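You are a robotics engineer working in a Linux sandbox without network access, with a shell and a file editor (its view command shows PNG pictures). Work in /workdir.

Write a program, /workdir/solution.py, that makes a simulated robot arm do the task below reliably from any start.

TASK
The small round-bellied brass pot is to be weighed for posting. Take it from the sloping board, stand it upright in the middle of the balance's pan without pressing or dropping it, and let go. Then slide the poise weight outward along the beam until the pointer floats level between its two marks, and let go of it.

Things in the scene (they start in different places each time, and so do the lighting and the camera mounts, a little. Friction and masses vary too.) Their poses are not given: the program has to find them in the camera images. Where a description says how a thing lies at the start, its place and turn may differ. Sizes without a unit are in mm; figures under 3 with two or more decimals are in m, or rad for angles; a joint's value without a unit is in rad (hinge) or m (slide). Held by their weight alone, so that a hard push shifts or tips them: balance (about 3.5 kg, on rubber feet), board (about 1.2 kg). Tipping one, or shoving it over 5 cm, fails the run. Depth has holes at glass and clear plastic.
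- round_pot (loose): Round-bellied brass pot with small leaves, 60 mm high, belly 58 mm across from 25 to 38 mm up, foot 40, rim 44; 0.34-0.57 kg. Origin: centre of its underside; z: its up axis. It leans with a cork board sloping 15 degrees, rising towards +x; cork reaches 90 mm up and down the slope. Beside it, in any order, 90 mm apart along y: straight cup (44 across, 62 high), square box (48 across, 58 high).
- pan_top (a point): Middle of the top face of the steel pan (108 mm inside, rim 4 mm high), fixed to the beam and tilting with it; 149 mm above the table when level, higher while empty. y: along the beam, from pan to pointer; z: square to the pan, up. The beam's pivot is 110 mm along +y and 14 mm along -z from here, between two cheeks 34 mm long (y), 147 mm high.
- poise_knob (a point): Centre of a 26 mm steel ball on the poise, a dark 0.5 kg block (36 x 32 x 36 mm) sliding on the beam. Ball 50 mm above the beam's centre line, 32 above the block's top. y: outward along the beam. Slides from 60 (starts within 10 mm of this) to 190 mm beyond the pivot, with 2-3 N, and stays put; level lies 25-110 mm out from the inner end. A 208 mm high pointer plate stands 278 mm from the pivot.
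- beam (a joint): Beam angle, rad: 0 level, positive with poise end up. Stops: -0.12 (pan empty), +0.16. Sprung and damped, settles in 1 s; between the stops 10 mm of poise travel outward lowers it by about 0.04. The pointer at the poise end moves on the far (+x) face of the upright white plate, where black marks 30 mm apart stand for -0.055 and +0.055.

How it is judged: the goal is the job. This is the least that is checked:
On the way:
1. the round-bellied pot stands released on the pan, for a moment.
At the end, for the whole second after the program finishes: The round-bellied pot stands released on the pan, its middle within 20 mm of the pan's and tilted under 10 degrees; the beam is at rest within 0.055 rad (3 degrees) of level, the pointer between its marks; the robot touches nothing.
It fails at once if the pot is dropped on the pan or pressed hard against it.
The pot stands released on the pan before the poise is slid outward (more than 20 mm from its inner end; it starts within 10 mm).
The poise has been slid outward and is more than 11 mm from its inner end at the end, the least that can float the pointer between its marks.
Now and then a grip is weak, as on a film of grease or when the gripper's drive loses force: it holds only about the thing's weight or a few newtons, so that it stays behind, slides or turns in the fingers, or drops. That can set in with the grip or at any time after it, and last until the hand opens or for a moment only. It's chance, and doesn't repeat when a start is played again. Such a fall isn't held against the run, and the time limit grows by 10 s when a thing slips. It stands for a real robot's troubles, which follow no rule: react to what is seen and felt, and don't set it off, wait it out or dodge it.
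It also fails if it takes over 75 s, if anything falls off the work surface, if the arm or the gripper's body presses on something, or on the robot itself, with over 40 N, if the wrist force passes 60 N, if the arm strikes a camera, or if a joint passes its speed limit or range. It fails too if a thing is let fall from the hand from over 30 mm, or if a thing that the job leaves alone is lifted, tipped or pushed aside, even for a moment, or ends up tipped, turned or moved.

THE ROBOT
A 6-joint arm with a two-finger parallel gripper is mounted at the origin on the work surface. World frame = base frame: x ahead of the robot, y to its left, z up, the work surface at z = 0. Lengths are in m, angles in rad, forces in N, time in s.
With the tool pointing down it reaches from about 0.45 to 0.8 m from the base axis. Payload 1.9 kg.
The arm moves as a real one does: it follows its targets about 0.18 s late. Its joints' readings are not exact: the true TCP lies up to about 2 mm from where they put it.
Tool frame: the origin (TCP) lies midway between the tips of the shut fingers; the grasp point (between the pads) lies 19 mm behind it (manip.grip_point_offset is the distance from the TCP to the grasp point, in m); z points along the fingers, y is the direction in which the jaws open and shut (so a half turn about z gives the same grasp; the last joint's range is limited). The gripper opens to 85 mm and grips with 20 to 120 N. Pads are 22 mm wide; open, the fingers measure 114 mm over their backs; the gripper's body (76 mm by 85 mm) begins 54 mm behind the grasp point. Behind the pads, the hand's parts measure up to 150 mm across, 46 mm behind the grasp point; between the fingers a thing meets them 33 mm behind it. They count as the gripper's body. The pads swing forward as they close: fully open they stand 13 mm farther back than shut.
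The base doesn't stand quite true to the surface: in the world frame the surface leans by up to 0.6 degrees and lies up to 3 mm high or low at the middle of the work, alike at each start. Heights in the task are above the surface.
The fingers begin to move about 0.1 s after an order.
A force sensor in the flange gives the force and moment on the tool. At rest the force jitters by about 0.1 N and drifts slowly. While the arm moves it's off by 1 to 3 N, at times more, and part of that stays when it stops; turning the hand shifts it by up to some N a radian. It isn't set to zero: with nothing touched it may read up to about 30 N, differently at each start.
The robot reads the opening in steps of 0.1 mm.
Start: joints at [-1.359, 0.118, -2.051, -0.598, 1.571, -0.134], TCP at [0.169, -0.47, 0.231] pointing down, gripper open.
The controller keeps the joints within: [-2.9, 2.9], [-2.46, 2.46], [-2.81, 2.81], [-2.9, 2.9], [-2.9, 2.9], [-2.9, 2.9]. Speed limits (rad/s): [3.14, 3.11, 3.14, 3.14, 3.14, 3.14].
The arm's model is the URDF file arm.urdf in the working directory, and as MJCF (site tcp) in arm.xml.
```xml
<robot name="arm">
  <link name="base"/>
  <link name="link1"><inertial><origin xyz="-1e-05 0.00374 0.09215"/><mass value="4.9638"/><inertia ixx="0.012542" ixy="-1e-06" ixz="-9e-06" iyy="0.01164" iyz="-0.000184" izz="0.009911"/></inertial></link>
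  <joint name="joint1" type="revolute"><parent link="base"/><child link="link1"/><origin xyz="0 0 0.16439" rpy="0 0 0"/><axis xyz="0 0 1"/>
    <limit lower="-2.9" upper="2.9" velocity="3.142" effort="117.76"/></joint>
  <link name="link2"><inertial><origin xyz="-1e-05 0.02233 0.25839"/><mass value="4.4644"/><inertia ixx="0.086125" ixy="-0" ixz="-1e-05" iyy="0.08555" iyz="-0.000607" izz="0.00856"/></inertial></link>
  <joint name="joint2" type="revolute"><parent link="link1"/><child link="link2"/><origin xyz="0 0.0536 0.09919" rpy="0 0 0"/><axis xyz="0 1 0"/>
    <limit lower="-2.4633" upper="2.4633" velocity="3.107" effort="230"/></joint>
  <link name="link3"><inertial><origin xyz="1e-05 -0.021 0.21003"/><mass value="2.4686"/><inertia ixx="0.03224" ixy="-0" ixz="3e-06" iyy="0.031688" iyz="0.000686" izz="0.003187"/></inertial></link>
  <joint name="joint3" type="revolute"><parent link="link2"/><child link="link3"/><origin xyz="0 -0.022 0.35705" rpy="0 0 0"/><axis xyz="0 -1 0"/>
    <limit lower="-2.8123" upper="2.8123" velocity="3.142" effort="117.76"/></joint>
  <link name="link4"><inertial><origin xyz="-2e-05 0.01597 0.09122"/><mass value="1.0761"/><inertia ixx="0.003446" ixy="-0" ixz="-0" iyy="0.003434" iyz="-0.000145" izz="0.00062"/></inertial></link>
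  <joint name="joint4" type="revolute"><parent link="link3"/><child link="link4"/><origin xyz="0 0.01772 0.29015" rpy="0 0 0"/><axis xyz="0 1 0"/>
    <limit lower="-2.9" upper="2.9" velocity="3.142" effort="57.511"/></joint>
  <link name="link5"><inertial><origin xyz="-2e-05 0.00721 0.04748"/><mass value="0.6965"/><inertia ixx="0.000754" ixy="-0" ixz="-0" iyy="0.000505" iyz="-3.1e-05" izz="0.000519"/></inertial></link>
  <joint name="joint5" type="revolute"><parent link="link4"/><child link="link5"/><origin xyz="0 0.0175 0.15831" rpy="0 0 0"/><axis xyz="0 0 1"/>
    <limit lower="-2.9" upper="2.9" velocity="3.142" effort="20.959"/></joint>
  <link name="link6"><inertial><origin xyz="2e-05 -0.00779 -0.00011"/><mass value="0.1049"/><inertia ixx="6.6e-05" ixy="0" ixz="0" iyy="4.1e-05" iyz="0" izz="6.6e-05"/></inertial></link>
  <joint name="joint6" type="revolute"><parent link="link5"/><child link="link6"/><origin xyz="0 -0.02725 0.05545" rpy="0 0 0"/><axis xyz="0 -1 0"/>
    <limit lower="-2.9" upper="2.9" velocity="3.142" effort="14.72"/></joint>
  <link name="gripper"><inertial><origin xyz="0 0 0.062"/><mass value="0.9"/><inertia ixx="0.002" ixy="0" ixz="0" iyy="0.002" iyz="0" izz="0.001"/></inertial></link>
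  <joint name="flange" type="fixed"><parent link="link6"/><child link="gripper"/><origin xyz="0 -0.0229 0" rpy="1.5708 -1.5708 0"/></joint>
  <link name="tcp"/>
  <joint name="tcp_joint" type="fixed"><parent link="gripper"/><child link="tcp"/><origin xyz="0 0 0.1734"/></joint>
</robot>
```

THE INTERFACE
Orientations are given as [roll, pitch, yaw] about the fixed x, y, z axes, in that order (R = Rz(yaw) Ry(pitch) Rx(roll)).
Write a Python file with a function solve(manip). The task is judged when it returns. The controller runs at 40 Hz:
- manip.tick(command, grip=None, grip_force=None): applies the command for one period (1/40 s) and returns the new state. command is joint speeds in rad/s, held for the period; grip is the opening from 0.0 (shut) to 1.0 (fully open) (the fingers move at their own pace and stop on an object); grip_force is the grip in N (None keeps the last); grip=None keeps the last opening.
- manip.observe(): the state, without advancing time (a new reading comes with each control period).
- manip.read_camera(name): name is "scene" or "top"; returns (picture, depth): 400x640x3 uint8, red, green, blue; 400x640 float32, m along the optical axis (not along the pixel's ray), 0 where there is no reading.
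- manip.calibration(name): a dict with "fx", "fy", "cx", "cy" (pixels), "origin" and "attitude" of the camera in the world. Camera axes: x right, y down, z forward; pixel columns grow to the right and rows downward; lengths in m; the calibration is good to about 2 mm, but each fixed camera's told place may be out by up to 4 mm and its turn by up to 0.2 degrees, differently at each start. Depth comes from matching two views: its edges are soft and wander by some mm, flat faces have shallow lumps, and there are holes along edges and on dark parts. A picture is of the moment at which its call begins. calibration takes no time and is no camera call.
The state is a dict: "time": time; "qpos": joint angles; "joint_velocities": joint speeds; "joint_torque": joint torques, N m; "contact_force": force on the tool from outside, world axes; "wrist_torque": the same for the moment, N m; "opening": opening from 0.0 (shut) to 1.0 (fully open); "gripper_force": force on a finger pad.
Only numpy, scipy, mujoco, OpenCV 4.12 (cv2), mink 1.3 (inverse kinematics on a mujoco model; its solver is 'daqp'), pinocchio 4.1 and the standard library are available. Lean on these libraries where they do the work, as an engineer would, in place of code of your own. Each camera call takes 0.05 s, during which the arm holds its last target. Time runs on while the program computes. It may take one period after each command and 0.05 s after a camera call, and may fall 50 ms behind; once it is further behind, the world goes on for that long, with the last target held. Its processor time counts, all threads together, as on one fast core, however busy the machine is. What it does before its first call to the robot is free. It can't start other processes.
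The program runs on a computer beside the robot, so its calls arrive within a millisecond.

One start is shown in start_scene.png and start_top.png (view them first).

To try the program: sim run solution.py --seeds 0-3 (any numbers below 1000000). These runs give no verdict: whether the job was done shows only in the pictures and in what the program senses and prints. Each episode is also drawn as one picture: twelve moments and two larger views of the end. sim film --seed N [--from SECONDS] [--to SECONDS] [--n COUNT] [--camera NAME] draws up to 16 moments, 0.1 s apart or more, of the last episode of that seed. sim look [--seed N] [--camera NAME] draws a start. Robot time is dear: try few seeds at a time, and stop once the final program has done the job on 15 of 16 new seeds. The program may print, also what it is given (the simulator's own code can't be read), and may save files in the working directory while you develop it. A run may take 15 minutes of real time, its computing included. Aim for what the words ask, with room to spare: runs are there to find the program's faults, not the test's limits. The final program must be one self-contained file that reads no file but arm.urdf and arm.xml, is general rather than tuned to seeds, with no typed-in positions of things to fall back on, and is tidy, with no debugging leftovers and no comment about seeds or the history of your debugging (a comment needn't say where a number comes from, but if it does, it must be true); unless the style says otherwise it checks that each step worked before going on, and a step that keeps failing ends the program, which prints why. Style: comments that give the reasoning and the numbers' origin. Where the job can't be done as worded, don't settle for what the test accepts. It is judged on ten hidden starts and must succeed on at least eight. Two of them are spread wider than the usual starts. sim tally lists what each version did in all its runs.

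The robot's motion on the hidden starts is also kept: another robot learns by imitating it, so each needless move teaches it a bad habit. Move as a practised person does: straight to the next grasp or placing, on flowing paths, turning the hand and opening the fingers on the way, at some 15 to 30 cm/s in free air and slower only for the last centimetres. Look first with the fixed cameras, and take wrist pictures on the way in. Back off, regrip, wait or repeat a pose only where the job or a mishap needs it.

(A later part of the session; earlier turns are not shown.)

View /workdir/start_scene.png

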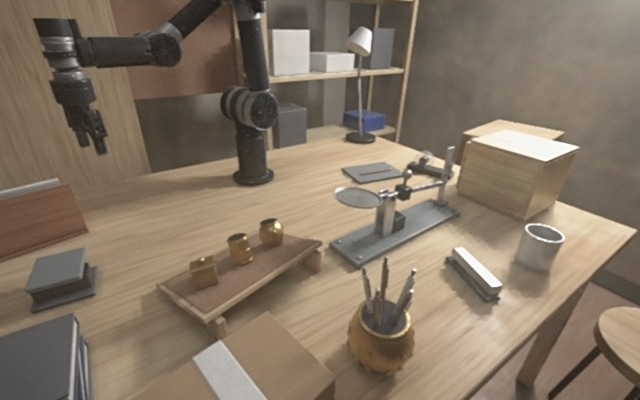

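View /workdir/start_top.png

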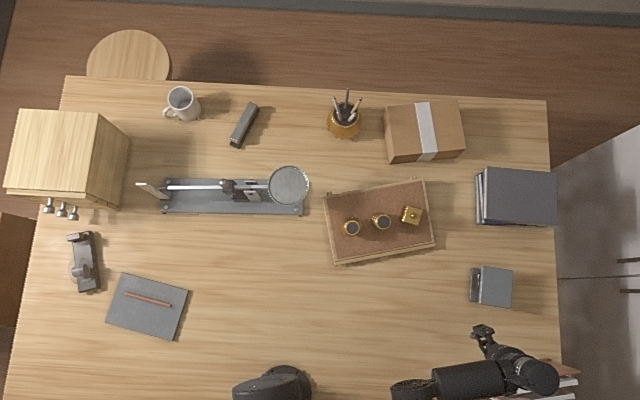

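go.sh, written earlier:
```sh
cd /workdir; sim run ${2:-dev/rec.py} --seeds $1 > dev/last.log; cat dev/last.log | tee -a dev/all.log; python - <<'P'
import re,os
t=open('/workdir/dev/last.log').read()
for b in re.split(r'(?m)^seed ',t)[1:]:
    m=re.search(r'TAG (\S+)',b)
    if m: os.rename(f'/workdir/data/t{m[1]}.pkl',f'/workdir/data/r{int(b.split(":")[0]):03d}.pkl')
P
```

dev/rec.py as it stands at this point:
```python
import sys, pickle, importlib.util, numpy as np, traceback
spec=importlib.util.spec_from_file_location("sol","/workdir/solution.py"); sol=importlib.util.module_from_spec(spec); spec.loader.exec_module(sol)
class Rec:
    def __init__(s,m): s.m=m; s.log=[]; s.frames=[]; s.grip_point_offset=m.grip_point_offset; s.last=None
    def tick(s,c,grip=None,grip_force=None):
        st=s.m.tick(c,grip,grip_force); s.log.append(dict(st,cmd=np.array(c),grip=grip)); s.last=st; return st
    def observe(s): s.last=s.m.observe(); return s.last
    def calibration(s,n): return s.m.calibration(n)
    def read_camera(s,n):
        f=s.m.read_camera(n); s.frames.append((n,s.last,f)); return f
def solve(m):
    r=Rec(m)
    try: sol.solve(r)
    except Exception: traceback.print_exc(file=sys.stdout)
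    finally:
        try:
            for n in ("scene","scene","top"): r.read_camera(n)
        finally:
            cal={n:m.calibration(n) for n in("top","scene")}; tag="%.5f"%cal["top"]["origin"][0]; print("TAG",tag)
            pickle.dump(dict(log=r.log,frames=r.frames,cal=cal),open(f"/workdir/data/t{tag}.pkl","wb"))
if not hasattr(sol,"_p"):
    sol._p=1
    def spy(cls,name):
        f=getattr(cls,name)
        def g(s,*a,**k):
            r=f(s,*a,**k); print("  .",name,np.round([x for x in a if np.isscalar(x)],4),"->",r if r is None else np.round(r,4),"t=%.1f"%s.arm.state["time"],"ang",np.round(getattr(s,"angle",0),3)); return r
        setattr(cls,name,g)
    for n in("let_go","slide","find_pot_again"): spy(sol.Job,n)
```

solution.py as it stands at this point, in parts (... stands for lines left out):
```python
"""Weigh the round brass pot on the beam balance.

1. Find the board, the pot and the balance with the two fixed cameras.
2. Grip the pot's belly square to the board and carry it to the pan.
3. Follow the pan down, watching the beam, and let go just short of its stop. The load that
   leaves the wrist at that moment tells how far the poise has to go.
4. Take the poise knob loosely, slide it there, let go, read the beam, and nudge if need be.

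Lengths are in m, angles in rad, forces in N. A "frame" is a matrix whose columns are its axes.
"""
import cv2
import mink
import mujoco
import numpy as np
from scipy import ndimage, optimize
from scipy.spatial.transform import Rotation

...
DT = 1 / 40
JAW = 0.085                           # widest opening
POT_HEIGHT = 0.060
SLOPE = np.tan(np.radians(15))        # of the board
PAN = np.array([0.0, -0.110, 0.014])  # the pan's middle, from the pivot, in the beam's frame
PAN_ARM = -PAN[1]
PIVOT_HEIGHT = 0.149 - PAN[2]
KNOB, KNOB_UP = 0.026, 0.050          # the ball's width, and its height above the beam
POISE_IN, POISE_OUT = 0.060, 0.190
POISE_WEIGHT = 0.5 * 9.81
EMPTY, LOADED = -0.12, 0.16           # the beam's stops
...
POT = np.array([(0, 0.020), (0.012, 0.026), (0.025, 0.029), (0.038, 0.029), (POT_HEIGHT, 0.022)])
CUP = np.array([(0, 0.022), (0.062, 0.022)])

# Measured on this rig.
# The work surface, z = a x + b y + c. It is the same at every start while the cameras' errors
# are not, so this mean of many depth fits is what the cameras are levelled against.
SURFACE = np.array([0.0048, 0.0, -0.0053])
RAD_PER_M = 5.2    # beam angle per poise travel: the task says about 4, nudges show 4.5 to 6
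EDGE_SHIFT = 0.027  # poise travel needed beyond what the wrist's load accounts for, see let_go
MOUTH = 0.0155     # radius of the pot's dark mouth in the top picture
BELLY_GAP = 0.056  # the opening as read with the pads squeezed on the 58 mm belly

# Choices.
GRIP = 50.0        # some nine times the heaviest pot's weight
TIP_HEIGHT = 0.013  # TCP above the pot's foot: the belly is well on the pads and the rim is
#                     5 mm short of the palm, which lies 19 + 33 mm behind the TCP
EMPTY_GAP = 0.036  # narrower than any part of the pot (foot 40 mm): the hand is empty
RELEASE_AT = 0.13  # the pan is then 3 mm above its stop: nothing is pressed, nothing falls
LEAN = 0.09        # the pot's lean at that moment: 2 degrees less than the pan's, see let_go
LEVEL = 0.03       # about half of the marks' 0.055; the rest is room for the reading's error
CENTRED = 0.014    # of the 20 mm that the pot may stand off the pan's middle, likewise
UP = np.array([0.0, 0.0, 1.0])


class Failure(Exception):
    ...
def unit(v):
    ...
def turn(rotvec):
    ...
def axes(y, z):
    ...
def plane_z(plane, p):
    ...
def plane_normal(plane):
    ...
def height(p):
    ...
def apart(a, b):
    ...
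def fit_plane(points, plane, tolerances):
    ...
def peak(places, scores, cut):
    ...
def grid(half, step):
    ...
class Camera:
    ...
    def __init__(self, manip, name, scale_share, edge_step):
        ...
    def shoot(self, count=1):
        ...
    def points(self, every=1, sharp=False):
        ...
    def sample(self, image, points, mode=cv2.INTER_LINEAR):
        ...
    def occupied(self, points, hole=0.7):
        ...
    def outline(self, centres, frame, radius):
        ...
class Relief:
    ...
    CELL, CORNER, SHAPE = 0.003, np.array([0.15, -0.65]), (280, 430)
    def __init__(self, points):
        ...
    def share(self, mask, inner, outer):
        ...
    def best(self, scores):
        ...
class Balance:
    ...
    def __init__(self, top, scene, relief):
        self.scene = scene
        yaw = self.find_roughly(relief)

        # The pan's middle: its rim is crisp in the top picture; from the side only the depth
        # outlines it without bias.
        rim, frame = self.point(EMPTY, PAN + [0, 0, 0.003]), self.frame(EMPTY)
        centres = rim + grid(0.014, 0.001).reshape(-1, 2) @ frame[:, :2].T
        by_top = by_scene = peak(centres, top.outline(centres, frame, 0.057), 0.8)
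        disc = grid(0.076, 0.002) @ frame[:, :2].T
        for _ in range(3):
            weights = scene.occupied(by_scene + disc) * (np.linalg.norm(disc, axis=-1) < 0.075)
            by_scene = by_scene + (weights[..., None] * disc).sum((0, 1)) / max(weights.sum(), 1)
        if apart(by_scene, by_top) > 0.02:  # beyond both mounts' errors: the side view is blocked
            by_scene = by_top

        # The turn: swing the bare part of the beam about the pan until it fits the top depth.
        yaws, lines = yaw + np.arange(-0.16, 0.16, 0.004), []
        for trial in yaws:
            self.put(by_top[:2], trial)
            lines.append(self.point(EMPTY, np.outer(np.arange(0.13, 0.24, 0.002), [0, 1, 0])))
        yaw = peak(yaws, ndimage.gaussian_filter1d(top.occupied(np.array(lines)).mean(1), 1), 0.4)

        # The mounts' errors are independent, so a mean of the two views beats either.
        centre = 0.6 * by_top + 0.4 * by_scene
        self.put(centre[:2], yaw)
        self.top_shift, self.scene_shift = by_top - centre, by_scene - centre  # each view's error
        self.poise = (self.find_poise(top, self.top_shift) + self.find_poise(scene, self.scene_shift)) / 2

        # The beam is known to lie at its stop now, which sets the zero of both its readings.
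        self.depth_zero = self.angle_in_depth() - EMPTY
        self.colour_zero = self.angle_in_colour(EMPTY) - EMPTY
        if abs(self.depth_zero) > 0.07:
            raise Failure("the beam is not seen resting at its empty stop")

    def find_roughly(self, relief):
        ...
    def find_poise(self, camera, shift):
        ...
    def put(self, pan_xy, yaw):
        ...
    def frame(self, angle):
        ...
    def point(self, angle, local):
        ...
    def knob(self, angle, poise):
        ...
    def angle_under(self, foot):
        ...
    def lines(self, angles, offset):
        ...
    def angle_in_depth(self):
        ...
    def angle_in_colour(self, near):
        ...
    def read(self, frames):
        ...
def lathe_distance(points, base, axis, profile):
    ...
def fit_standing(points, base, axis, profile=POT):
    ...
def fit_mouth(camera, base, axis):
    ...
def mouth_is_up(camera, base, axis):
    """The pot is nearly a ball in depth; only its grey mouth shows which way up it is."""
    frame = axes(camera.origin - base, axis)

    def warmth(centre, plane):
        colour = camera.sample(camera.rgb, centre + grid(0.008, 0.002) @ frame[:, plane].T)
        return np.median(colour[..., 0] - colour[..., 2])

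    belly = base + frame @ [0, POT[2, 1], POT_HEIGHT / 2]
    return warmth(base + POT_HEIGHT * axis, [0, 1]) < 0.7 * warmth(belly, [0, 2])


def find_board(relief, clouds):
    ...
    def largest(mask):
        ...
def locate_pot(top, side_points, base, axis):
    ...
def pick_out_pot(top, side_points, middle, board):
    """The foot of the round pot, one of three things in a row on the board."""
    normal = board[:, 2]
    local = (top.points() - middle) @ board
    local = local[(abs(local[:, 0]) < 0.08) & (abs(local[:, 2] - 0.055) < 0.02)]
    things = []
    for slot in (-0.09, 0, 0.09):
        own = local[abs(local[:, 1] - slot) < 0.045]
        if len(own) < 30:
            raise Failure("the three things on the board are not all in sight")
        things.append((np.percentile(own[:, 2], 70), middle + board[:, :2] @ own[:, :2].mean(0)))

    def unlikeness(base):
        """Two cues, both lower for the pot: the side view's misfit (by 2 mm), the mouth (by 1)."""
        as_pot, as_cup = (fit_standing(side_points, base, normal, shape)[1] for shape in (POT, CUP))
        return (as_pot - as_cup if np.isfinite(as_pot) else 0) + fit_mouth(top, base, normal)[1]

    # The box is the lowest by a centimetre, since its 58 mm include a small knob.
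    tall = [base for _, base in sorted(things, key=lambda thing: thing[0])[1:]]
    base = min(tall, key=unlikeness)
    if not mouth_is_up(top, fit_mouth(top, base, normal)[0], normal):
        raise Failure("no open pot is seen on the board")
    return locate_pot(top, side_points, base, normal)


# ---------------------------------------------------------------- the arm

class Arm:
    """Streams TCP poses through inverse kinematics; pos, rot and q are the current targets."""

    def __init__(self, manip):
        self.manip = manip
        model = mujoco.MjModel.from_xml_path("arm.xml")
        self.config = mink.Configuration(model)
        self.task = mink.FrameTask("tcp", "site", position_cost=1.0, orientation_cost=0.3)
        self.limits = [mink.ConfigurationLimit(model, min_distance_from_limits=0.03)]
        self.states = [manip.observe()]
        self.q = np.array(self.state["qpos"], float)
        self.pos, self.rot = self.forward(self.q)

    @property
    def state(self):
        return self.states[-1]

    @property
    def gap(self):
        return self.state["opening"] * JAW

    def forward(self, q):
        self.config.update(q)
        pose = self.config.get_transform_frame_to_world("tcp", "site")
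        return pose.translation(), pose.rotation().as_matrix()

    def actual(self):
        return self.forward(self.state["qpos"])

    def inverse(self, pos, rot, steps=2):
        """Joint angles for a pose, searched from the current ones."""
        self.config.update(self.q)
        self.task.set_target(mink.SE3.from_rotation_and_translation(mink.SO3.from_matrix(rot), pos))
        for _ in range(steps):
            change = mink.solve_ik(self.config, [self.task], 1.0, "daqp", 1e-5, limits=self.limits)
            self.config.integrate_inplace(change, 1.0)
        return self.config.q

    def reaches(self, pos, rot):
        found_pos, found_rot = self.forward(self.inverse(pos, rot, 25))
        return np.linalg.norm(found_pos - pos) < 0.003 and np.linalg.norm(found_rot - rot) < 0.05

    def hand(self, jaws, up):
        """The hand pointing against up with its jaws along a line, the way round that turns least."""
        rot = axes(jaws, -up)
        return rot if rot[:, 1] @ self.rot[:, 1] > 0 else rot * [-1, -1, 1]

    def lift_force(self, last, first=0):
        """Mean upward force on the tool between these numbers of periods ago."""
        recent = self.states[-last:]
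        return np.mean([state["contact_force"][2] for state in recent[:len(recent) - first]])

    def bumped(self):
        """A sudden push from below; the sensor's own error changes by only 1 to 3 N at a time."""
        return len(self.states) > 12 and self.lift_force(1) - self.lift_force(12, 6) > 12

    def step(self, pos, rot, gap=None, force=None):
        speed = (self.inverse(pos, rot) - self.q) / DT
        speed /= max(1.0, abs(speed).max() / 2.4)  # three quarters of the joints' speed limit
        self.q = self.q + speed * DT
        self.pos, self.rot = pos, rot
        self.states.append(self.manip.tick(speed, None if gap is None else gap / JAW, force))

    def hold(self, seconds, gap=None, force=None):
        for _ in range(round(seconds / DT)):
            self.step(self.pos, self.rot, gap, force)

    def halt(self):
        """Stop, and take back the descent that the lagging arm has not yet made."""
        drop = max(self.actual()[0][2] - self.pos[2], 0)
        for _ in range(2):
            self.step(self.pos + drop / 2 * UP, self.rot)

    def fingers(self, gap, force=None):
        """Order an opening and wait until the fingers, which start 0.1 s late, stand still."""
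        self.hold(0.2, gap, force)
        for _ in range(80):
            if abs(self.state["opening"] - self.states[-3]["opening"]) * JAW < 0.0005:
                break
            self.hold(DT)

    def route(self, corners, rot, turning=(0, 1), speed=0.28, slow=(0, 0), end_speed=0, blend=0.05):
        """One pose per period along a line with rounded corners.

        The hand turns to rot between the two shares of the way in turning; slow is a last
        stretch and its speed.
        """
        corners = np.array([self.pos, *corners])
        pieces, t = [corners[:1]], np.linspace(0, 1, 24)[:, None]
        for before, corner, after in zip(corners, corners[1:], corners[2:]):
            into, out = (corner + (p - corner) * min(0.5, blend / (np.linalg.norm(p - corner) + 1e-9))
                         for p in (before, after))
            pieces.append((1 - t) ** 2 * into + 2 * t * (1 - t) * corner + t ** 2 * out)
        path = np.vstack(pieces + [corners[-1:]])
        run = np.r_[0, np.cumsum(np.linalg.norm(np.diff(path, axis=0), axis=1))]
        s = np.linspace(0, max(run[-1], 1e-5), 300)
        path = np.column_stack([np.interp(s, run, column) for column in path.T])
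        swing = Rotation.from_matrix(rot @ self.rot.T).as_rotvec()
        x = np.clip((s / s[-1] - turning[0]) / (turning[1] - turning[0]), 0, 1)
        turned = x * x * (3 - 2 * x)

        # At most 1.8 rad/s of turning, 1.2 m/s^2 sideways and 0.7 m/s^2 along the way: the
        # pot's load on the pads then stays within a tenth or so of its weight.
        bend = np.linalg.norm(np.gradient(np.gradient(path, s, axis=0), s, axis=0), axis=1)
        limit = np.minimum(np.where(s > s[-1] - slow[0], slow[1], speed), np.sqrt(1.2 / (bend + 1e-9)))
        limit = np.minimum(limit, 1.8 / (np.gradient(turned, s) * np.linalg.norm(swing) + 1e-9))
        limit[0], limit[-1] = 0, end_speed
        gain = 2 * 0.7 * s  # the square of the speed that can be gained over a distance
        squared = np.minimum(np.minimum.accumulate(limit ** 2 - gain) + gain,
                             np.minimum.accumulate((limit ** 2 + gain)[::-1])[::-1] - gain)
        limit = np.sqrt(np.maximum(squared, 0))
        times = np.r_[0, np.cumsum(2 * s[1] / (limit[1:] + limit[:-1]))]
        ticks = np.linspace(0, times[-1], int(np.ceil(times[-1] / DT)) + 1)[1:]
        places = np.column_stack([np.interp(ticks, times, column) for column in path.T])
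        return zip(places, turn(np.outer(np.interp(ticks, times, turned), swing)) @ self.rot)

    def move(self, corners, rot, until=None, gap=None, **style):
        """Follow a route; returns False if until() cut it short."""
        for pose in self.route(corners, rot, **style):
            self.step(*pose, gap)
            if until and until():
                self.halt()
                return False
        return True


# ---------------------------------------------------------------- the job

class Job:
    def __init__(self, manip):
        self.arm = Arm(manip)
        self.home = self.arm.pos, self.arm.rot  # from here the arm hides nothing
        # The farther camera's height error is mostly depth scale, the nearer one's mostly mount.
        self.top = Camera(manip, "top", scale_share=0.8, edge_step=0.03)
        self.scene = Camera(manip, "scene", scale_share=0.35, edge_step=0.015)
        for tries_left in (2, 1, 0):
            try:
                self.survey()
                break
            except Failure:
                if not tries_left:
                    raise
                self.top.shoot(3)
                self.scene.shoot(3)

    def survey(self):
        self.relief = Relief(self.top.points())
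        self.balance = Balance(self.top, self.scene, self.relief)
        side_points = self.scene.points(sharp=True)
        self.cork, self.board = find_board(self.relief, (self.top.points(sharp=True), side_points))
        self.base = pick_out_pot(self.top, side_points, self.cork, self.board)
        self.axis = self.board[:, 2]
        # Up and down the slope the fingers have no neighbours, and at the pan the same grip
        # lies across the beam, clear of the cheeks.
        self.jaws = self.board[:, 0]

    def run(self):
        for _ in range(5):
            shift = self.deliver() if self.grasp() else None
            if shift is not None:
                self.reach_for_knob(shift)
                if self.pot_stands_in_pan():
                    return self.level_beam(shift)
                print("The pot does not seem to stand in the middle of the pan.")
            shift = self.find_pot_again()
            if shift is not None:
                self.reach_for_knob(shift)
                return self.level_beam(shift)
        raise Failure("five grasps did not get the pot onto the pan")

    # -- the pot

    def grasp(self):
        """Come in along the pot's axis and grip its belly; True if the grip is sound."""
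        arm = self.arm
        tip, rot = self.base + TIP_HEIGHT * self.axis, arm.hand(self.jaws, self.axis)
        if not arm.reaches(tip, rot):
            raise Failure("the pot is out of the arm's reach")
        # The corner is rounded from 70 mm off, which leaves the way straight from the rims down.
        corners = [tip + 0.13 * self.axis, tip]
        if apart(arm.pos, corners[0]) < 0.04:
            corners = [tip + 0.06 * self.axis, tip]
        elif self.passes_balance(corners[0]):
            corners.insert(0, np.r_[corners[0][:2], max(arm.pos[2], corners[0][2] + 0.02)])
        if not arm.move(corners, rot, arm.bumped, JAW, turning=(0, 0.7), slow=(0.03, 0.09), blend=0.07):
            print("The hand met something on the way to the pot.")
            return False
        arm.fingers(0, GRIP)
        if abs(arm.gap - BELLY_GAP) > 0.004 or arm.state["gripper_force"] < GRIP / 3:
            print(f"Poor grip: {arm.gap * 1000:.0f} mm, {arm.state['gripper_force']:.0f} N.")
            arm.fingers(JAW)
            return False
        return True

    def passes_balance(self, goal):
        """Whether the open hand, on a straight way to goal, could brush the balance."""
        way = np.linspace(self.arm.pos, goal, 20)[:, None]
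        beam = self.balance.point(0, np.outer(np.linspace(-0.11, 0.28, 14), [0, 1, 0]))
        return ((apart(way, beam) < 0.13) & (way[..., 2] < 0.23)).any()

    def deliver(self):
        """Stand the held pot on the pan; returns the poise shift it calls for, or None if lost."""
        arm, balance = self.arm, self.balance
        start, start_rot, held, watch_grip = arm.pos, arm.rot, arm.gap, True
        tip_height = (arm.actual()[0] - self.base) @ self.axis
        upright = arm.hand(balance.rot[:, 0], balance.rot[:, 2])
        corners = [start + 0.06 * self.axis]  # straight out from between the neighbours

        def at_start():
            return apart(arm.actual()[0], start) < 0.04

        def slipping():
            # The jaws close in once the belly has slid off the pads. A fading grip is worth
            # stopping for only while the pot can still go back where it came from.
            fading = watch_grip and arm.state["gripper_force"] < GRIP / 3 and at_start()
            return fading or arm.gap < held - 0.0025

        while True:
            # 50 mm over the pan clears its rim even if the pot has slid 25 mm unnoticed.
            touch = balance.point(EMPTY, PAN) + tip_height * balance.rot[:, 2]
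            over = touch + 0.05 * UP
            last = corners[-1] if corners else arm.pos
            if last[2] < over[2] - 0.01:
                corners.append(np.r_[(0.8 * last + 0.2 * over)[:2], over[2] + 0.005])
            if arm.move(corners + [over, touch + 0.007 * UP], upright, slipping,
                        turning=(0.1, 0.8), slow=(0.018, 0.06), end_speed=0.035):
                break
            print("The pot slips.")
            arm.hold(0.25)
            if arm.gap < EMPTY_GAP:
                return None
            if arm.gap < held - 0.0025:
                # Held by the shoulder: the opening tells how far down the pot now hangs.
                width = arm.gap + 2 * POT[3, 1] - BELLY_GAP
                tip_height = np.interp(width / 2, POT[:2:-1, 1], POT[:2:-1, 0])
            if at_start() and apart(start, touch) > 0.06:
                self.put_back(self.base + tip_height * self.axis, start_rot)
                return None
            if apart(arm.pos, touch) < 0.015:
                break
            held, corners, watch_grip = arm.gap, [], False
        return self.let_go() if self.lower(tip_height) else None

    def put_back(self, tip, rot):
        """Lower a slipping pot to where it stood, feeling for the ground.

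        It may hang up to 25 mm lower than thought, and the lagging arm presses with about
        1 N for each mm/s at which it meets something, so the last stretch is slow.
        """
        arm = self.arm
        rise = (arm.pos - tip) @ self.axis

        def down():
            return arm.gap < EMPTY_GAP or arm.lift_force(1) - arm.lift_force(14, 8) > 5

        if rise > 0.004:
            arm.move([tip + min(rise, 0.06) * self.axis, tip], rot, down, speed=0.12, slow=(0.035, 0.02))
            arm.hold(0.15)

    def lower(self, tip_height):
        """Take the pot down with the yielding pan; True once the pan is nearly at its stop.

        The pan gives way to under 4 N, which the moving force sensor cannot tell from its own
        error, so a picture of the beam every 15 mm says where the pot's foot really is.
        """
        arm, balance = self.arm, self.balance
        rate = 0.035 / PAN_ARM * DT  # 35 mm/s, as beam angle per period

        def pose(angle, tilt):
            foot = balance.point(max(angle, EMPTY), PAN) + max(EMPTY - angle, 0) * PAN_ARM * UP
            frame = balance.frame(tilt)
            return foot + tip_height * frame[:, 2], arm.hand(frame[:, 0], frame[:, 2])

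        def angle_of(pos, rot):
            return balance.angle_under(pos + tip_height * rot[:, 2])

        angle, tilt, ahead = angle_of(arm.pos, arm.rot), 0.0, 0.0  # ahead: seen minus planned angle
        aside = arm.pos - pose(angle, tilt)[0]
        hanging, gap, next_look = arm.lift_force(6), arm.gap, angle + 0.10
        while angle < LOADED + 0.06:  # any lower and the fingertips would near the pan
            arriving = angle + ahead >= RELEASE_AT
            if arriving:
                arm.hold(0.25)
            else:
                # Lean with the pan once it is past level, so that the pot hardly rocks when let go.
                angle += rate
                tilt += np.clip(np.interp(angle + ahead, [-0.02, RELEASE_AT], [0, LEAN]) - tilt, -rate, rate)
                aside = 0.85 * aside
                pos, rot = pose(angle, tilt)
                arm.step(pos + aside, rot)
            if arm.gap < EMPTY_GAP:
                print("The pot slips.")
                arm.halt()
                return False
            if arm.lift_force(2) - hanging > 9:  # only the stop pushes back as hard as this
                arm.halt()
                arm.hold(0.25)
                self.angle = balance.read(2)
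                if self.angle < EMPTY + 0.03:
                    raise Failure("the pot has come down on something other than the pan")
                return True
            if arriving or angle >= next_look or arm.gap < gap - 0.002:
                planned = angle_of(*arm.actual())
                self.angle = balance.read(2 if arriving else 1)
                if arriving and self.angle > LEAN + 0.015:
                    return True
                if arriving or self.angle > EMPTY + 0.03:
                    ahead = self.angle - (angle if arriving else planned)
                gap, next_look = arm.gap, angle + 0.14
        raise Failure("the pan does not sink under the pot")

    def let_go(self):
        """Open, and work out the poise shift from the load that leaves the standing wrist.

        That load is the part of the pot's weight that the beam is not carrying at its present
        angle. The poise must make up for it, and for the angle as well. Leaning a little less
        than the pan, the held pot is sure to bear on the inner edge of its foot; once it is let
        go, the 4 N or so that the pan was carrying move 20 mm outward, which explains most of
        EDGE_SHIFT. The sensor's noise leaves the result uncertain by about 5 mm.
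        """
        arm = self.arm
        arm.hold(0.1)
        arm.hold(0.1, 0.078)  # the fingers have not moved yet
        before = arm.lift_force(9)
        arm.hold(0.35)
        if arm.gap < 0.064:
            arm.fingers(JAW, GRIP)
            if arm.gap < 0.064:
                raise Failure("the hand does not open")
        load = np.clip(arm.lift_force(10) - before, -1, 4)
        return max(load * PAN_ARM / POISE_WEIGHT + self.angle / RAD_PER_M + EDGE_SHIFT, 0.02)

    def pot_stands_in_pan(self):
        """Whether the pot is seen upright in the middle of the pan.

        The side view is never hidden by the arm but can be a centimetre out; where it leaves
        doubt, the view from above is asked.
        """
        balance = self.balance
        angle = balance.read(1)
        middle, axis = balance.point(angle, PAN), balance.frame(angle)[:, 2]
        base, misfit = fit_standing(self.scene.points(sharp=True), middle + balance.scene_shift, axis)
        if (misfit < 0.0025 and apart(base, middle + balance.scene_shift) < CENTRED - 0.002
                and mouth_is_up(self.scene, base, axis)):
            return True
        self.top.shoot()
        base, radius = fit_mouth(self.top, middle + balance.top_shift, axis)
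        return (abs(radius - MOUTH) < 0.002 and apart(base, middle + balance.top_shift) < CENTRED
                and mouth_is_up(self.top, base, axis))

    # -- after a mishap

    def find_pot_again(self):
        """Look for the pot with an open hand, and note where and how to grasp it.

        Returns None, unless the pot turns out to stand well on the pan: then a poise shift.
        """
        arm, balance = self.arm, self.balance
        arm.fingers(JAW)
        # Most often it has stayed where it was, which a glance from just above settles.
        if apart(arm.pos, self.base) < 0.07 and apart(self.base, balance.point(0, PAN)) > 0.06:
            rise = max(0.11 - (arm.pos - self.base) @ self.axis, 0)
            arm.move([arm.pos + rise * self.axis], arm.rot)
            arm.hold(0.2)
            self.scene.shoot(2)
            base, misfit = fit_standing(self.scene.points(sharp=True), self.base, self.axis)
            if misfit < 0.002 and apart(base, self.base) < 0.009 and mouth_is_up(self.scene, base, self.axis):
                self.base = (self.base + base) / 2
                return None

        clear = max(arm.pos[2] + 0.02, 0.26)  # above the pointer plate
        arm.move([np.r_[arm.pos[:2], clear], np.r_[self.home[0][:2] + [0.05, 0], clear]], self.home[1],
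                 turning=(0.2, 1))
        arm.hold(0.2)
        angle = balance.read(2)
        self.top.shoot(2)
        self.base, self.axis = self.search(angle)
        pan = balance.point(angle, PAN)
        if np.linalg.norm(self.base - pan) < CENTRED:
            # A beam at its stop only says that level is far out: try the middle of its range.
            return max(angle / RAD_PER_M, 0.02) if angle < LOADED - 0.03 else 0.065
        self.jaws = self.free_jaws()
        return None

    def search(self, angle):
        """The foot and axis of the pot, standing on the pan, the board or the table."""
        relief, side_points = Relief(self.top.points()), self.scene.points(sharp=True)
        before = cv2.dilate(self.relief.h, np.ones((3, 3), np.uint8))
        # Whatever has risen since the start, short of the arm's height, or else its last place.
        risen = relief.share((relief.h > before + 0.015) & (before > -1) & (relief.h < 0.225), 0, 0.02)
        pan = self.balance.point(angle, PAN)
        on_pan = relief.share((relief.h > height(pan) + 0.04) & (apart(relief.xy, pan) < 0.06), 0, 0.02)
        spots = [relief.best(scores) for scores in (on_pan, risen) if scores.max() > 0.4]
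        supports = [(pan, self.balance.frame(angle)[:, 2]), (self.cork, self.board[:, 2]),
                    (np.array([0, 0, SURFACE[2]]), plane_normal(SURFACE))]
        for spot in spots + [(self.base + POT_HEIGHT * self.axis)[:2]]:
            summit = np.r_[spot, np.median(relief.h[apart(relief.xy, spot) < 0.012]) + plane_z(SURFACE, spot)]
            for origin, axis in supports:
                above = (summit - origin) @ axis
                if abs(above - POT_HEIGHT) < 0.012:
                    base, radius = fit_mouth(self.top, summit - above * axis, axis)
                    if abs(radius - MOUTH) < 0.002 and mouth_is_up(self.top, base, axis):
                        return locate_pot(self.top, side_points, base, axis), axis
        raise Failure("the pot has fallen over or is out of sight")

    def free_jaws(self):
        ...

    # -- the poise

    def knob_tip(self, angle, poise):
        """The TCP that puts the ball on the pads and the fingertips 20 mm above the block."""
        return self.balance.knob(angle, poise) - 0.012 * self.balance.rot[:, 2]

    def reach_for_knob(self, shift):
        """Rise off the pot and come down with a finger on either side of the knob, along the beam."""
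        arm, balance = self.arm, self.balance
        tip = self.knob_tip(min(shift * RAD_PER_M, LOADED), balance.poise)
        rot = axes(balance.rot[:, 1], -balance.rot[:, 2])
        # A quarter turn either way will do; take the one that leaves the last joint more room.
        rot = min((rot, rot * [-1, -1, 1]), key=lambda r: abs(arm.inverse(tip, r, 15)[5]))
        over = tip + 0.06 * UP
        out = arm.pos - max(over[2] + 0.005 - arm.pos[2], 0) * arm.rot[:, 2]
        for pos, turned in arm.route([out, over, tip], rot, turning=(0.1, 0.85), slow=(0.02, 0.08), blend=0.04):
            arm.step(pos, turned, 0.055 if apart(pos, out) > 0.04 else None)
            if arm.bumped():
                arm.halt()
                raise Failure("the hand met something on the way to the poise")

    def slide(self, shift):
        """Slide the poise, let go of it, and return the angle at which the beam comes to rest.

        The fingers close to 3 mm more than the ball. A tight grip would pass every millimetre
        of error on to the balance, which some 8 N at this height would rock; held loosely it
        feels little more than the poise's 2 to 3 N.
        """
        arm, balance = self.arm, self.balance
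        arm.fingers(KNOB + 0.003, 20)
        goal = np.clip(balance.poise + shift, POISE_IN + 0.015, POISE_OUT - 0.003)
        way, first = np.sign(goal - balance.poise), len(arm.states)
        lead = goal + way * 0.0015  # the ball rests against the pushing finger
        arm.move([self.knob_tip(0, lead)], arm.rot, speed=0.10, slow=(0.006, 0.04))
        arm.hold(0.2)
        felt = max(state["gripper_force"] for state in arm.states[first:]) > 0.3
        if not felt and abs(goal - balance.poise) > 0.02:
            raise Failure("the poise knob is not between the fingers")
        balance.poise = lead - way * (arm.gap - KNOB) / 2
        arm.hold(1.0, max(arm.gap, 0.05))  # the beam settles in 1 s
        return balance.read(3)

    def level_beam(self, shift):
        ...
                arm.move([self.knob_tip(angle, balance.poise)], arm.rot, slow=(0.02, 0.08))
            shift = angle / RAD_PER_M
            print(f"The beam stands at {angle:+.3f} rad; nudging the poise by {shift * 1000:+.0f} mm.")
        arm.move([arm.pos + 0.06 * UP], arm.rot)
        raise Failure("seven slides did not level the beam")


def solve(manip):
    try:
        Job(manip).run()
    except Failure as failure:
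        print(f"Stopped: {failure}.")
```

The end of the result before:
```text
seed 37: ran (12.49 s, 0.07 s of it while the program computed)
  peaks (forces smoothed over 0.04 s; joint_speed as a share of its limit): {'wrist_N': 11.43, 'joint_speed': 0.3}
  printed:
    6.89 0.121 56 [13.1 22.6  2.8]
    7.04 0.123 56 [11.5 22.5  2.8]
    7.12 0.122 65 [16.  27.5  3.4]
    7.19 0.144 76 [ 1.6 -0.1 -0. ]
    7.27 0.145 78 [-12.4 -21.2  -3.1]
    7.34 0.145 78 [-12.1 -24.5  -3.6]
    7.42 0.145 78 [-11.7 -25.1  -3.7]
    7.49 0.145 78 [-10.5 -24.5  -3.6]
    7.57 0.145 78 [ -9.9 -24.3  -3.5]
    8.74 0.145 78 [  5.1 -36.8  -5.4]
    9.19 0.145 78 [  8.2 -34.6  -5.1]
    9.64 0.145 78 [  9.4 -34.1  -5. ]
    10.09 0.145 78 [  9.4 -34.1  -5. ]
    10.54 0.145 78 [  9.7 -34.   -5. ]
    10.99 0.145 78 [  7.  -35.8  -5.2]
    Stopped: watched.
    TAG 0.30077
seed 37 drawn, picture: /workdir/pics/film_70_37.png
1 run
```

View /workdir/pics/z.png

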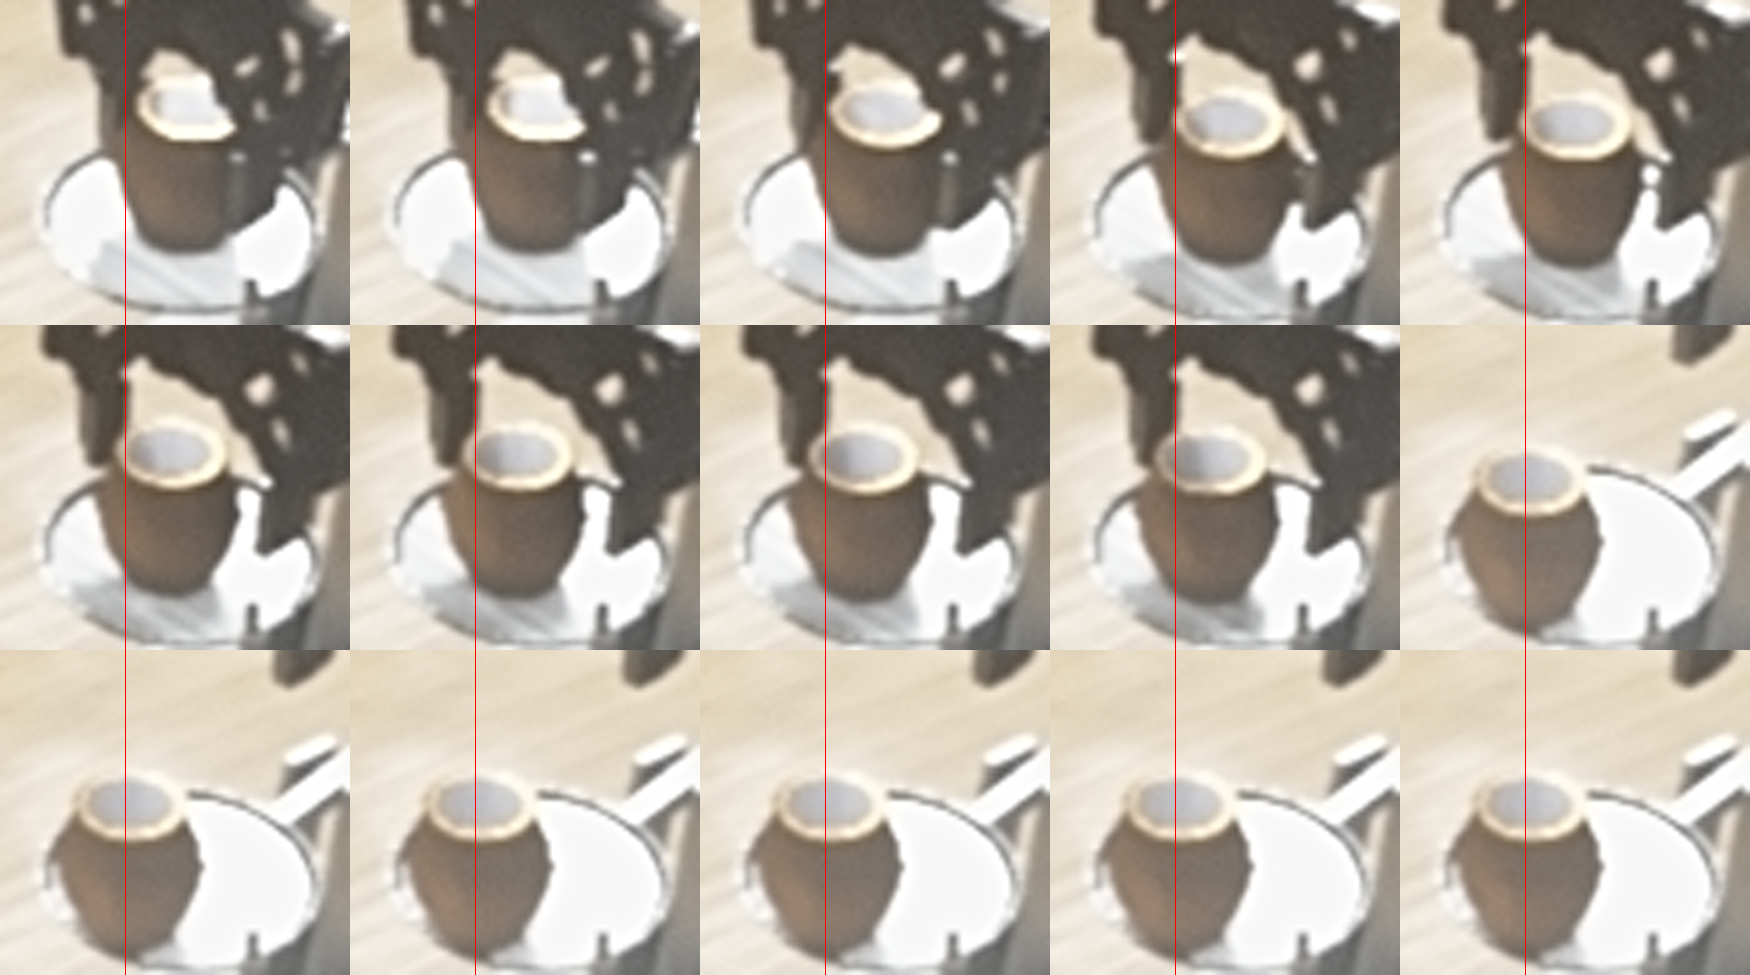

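```bash
cd /workdir; python - <<'E'
s=open('solution.py').read()
def rep(a,b):
    global s
    assert s.count(a)==1,a
    s=s.replace(a,b)
def between(a,b,new):
    global s
    i=s.index(a); j=s.index(b,i); s=s[:i]+new+s[j:]
rep('''4. Take the poise knob loosely, slide it there, let go, read the beam, and nudge if need be.
''','''4. Take the poise knob loosely, slide it there, let go, read the beam, and nudge if need be.

A pot that slips in the fingers, or glides off the middle of the tilted pan, is found and grasped
again as long as it stands. One that has fallen over ends the program.
''')
rep('''EDGE_SHIFT = 0.027  # poise travel needed beyond what the wrist's load accounts for, see let_go
''','''EXTRA_SHIFT = 0.002  # mean poise travel needed beyond what let_go works out
''')
between('''LEAN = 0.09''','''LEVEL =''','''LEAN = 0.04        # how much more than the pan the held pot leans at that moment, see lower
''')
rep('''    return warmth(base + POT_HEIGHT * axis, [0, 1]) < 0.7 * warmth(belly, [0, 2])''',
'''    brass = warmth(belly, [0, 2])  # red exceeds blue by 30 and more on brass, hardly on the arm
    return brass > 10 and warmth(base + POT_HEIGHT * axis, [0, 1]) < 0.7 * brass''')
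rep('''        self.home = self.arm.pos, self.arm.rot  # from here the arm hides nothing
''','''        self.home = self.arm.pos, self.arm.rot  # from here the arm hides nothing
        self.angle = EMPTY  # the beam's last reading
        self.shift = 0.0    # how much farther out the poise is thought to belong
''')
between("    def run(self):","    # -- the pot\n",'''    def run(self):
        self.load_pan()
        for _ in range(3):
            if self.level_beam():
                print(f"Done: the beam floats at {self.angle:+.3f} rad with the poise "
                      f"{(self.balance.poise - POISE_IN) * 1000:.0f} mm out.")
                return
            print("The pot does not stand in the middle of the pan.")
            base = self.pot_on_pan()
            if base is not None:
                self.base, self.axis = base, self.balance.frame(self.angle)[:, 2]
                self.jaws = self.balance.rot[:, 0]
                self.load_pan()
            elif not self.find_pot_again():
                self.load_pan()
        raise Failure("the pot does not stay in the middle of the pan")

''')
rep('''    # -- the pot

''','''    # -- the pot

    def load_pan(self):
        for _ in range(4):
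            if (self.grasp() and self.deliver()) or self.find_pot_again():
                return
        raise Failure("four grasps did not get the pot onto the pan")

''')
rep('''"""Stand the held pot on the pan; returns the poise shift it calls for, or None if lost."""''','''"""Carry the held pot to the pan and leave it there; False if it slipped on the way."""''')
rep('''            if arm.gap < EMPTY_GAP:
                return None
''','''            if arm.gap < EMPTY_GAP:
                return False
''')
rep('''start_rot)
                return None''','''start_rot)
                return False''')
rep('''        return self.let_go() if self.lower(tip_height) else None
''','''        if not self.lower(tip_height):
            return False
        self.let_go()
        return True
''')
rep('''        """Take the pot down with the yielding pan; True once the pan is nearly at its stop.

        The pan gives way to under 4 N, which the moving force sensor cannot tell from its own
        error, so a picture of the beam every 15 mm says where the pot's foot really is.
        """
        arm, balance = self.arm, self.balance
''','''        """Take the pot down with the yielding pan; True once that is nearly where it will rest.

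        The pan gives way to a few newtons, which the moving force sensor cannot tell from its
        own error, so a picture of the beam every 15 mm says where the pot's foot really is.

        The steel can be so slick that the pot barely holds at the stop's tilt, and any downhill
        kick sends it to the rim. So the pot is brought to about the lean it will end with: it
        bears on the outer edge of its foot, and when it is let go the pan turns flat under it.
        """
        arm, balance = self.arm, self.balance
        goal = np.clip(self.shift * RAD_PER_M, -0.05, RELEASE_AT) if balance.slid else RELEASE_AT
''')
rep("arriving = angle + ahead >= RELEASE_AT","arriving = angle + ahead >= goal")
rep('''                # Lean with the pan once it is past level, so that the pot hardly rocks when let go.
                angle += rate
                tilt += np.clip(np.interp(angle + ahead, [-0.02, RELEASE_AT], [0, LEAN]) - tilt, -rate, rate)
''','''                angle += rate
                lean = np.interp(angle + ahead, [goal - 0.22, goal - 0.01], [0, goal + LEAN])
                tilt += np.clip(lean - tilt, -1.3 * rate, 1.3 * rate)
''')
rep("self.angle > LEAN + 0.015","self.angle > goal - 0.025")
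rep("        self.scene = scene\n        yaw","        self.scene = scene\n        self.slid = False  # whether the poise has been moved yet\n        yaw")
between('''        angle. The poise must make up for it, and for the angle as well. Leaning''','''        """
        arm = self.arm
        arm.hold(0.1)''','''        angle. The poise must make up for it, and for the angle as well. The sensor's noise
        leaves the result uncertain by about 4 mm.
''')
between("        return max(load * PAN_ARM","    # -- after a mishap",'''        self.shift = load * PAN_ARM / POISE_WEIGHT + self.angle / RAD_PER_M + EXTRA_SHIFT

    def pot_on_pan(self):
        """The pot's foot if it stands upright anywhere on the pan, as of the last beam reading.

        The side view is never hidden by the arm but can be some millimetres out; unless it
        clearly shows the pot in the middle, the view from above is asked as well.
        """
        balance = self.balance
        middle, axis = balance.point(self.angle, PAN), balance.frame(self.angle)[:, 2]
        points, base = self.scene.points(sharp=True), middle + balance.scene_shift
        for _ in range(2):  # the first fit sees only part of a pot that stands at the rim
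            base, misfit = fit_standing(points, base, axis)
        upright = misfit < 0.0025 and mouth_is_up(self.scene, base, axis)
        by_scene = base - balance.scene_shift
        if upright and apart(by_scene, middle) < CENTRED - 0.003:
            return by_scene
        self.top.shoot()
        base, radius = fit_mouth(self.top, by_scene + balance.top_shift, axis)
        if abs(radius - MOUTH) < 0.002 and mouth_is_up(self.top, base, axis):
            return base - balance.top_shift
        return by_scene if upright else None

''')
rep('''        Returns None, unless the pot turns out to stand well on the pan: then a poise shift.
''','''        Returns True if there is no need, because it turns out to stand well on the pan.
''')
rep('''                self.base = (self.base + base) / 2
                return None''','''                self.base = (self.base + base) / 2
                return False''')
between('''        angle = balance.read(2)
        self.top.shoot(2)''','''    def search(''','''        self.angle = balance.read(2)
        self.top.shoot(2)
        self.base, self.axis = self.search(self.angle)
        if np.linalg.norm(self.base - balance.point(self.angle, PAN)) < CENTRED:
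            # A beam at its stop only says that level is far out: try the middle of its range.
            self.shift = self.angle / RAD_PER_M if balance.slid else 0.06
            return True
        self.jaws = self.free_jaws()
        return False

''')
rep("def reach_for_knob(self, shift):","def reach_for_knob(self):")
rep("self.knob_tip(min(shift * RAD_PER_M, LOADED), balance.poise)","self.knob_tip(np.clip(self.shift * RAD_PER_M, EMPTY, LOADED), balance.poise)")
rep('''    def slide(self, shift):
        """Slide the poise, let go of it, and return the angle at which the beam comes to rest.''','''    def slide(self):
        """Slide the poise by the shift, let go of it, and read the beam once it has settled.''')
rep("np.clip(balance.poise + shift, POISE_IN + 0.015,","np.clip(balance.poise + self.shift, POISE_IN + 0.015,")
between("        balance.poise = lead - way","def solve(",'''        balance.poise, balance.slid = lead - way * (arm.gap - KNOB) / 2, True
        arm.hold(1.0, max(arm.gap, 0.05))  # the beam settles in 1 s
        self.angle = balance.read(3)

    def withdraw(self):
        self.arm.move([self.arm.pos + 0.06 * UP], self.arm.rot)
        self.arm.hold(0.15)
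        self.angle = self.balance.read(3)

    def level_beam(self):
        """Bring the beam level and leave the hand clear; False if the pot must be seen to first."""
        arm, balance = self.arm, self.balance

        def centred():
            base = self.pot_on_pan()
            return base is not None and apart(base, balance.point(self.angle, PAN)) < CENTRED

        self.reach_for_knob()
        self.angle = balance.read(1)
        # A pot that has only glided outward is best re-centred after the poise has been moved,
        # when the pan no longer tilts under it.
        if self.pot_on_pan() is None:
            self.withdraw()
            return False
        if abs(self.angle) < 0.10:  # the beam floats already, and is the better guide
            self.shift = self.angle / RAD_PER_M
        for _ in range(6):
            if abs(self.angle) >= LEVEL or not balance.slid:
                self.slide()
            if not centred():
                self.shift = 0.0  # the weighing was done with the pot in the middle
                self.withdraw()
                return False
            if abs(self.angle) < LEVEL:
                self.withdraw()  # the reading that counts is the one with the hand away
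                if abs(self.angle) < LEVEL + 0.008:
                    return True
                arm.move([self.knob_tip(self.angle, balance.poise)], arm.rot, slow=(0.02, 0.08))
            self.shift = self.angle / RAD_PER_M
            print(f"The beam stands at {self.angle:+.3f} rad; nudging the poise by {self.shift * 1000:+.0f} mm.")
        self.withdraw()
        raise Failure("six slides did not level the beam")


''')
open('solution.py','w').write(s)
t=open('dev/rec.py').read()
t=t[:t.index('if not hasattr(sol,"_p")')]+'''def spy(cls,name):
    f=getattr(cls,name)
    def g(s,*a,**k):
        r=f(s,*a,**k)
        x=((r-s.balance.point(s.angle,sol.PAN))@s.balance.rot*1e3).round(1)[:2] if name=="pot_on_pan" and r is not None else r
        print("  .",name,x,"t=%.1f"%s.arm.state["time"],"ang %.3f shift %.1f"%(s.angle,s.shift*1e3)); return r
    setattr(cls,name,g)
for n in("let_go","slide","find_pot_again","pot_on_pan"): spy(sol.Job,n)
'''
open('dev/rec.py','w').write(t)
E
F='grep -v -e TAG -e printed -e drawn'; bash dev/go.sh 37 | $F; bash dev/go.sh 40 | $F; bash dev/go.sh 45 | $F; bash dev/go.sh 34-35 | $F;  bash dev/go.sh 58 dev/offc.py | $F
```

```text
seed 37: ran (22.72 s, 0.05 s of it while the program computed)
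  peaks (forces smoothed over 0.04 s; joint_speed as a share of its limit): {'wrist_N': 11.4, 'joint_speed': 0.47}
      . let_go None t=7.3 ang 0.113 shift 58.8
      . pot_on_pan [  2.4 -13.9] t=9.3 ang 0.146 shift 58.8
      . slide None t=11.8 ang 0.068 shift 58.8
      . pot_on_pan [  3.  -13.8] t=11.8 ang 0.068 shift 58.8
    The pot does not stand in the middle of the pan.
      . pot_on_pan [  3.  -14.2] t=12.8 ang 0.067 shift 0.0
      . let_go None t=18.3 ang 0.017 shift 18.7
      . pot_on_pan [-0.2 -1.8] t=20.3 ang 0.014 shift 18.7
      . pot_on_pan [-0.2 -1.8] t=20.3 ang 0.014 shift 2.7
    Done: the beam floats at +0.014 rad with the poise 63 mm out.
1 run
seed 40: ran (14.36 s, 0.08 s of it while the program computed)
  peaks (forces smoothed over 0.04 s; joint_speed as a share of its limit): {'wrist_N': 10.91, 'joint_speed': 0.46}
      . let_go None t=7.3 ang 0.126 shift 69.3
      . pot_on_pan [-3.  -5.6] t=9.2 ang 0.152 shift 69.3
      . slide None t=11.9 ang 0.021 shift 69.3
      . pot_on_pan [-3.  -6.3] t=11.9 ang 0.021 shift 69.3
    Done: the beam floats at +0.021 rad with the poise 72 mm out.
1 run
seed 45: ran (14.24 s, 0.09 s of it while the program computed)
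  peaks (forces smoothed over 0.04 s; joint_speed as a share of its limit): {'wrist_N': 11.47, 'joint_speed': 0.43}
      . let_go None t=7.2 ang 0.118 shift 61.3
      . pot_on_pan [-2.7 -5.4] t=9.2 ang 0.150 shift 61.3
      . slide None t=11.7 ang 0.012 shift 61.3
      . pot_on_pan [-3.8 -7.5] t=11.7 ang 0.012 shift 61.3
    Done: the beam floats at +0.012 rad with the poise 63 mm out.
1 run
seed 34: ran (14.47 s, 0.22 s of it while the program computed)
  peaks (forces smoothed over 0.04 s; joint_speed as a share of its limit): {'wrist_N': 9.71, 'joint_speed': 0.42}
      . let_go None t=7.4 ang 0.124 shift 61.7
      . pot_on_pan [-4.3 -4.2] t=9.4 ang 0.153 shift 61.7
      . slide None t=12.0 ang 0.003 shift 61.7
      . pot_on_pan [-2.8  0.2] t=12.0 ang 0.003 shift 61.7
    Done: the beam floats at +0.003 rad with the poise 63 mm out.
seed 35: ran (13.95 s)
  peaks (forces smoothed over 0.04 s; joint_speed as a share of its limit): {'wrist_N': 10.39, 'joint_speed': 0.52}
      . let_go None t=7.1 ang 0.124 shift 44.1
      . pot_on_pan [-5.2 -0.5] t=9.1 ang 0.155 shift 44.1
      . slide None t=11.4 ang 0.015 shift 44.1
      . pot_on_pan [-5.6 -1.8] t=11.4 ang 0.015 shift 44.1
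    Done: the beam floats at +0.015 rad with the poise 46 mm out.
2 run
seed 58: ran (24.6 s, 0.05 s of it while the program computed)
  peaks (forces smoothed over 0.04 s; joint_speed as a share of its limit): {'wrist_N': 10.11, 'joint_speed': 0.67}
      . let_go None t=7.2 ang 0.139 shift 60.7
      . pot_on_pan [20.4  9.5] t=9.2 ang 0.164 shift 60.7
      . slide None t=11.8 ang -0.019 shift 60.7
      . pot_on_pan [20.2 10.2] t=11.8 ang -0.019 shift 60.7
    The pot does not stand in the middle of the pan.
      . pot_on_pan [20.4 10.8] t=12.7 ang -0.013 shift 0.0
      . let_go None t=18.0 ang 0.007 shift 21.5
      . pot_on_pan [-6.  -5.4] t=20.1 ang 0.033 shift 21.5
      . slide None t=22.1 ang 0.011 shift 6.3
      . pot_on_pan [-5.3 -5.8] t=22.1 ang 0.011 shift 6.3
    Done: the beam floats at +0.017 rad with the poise 68 mm out.
1 run
```

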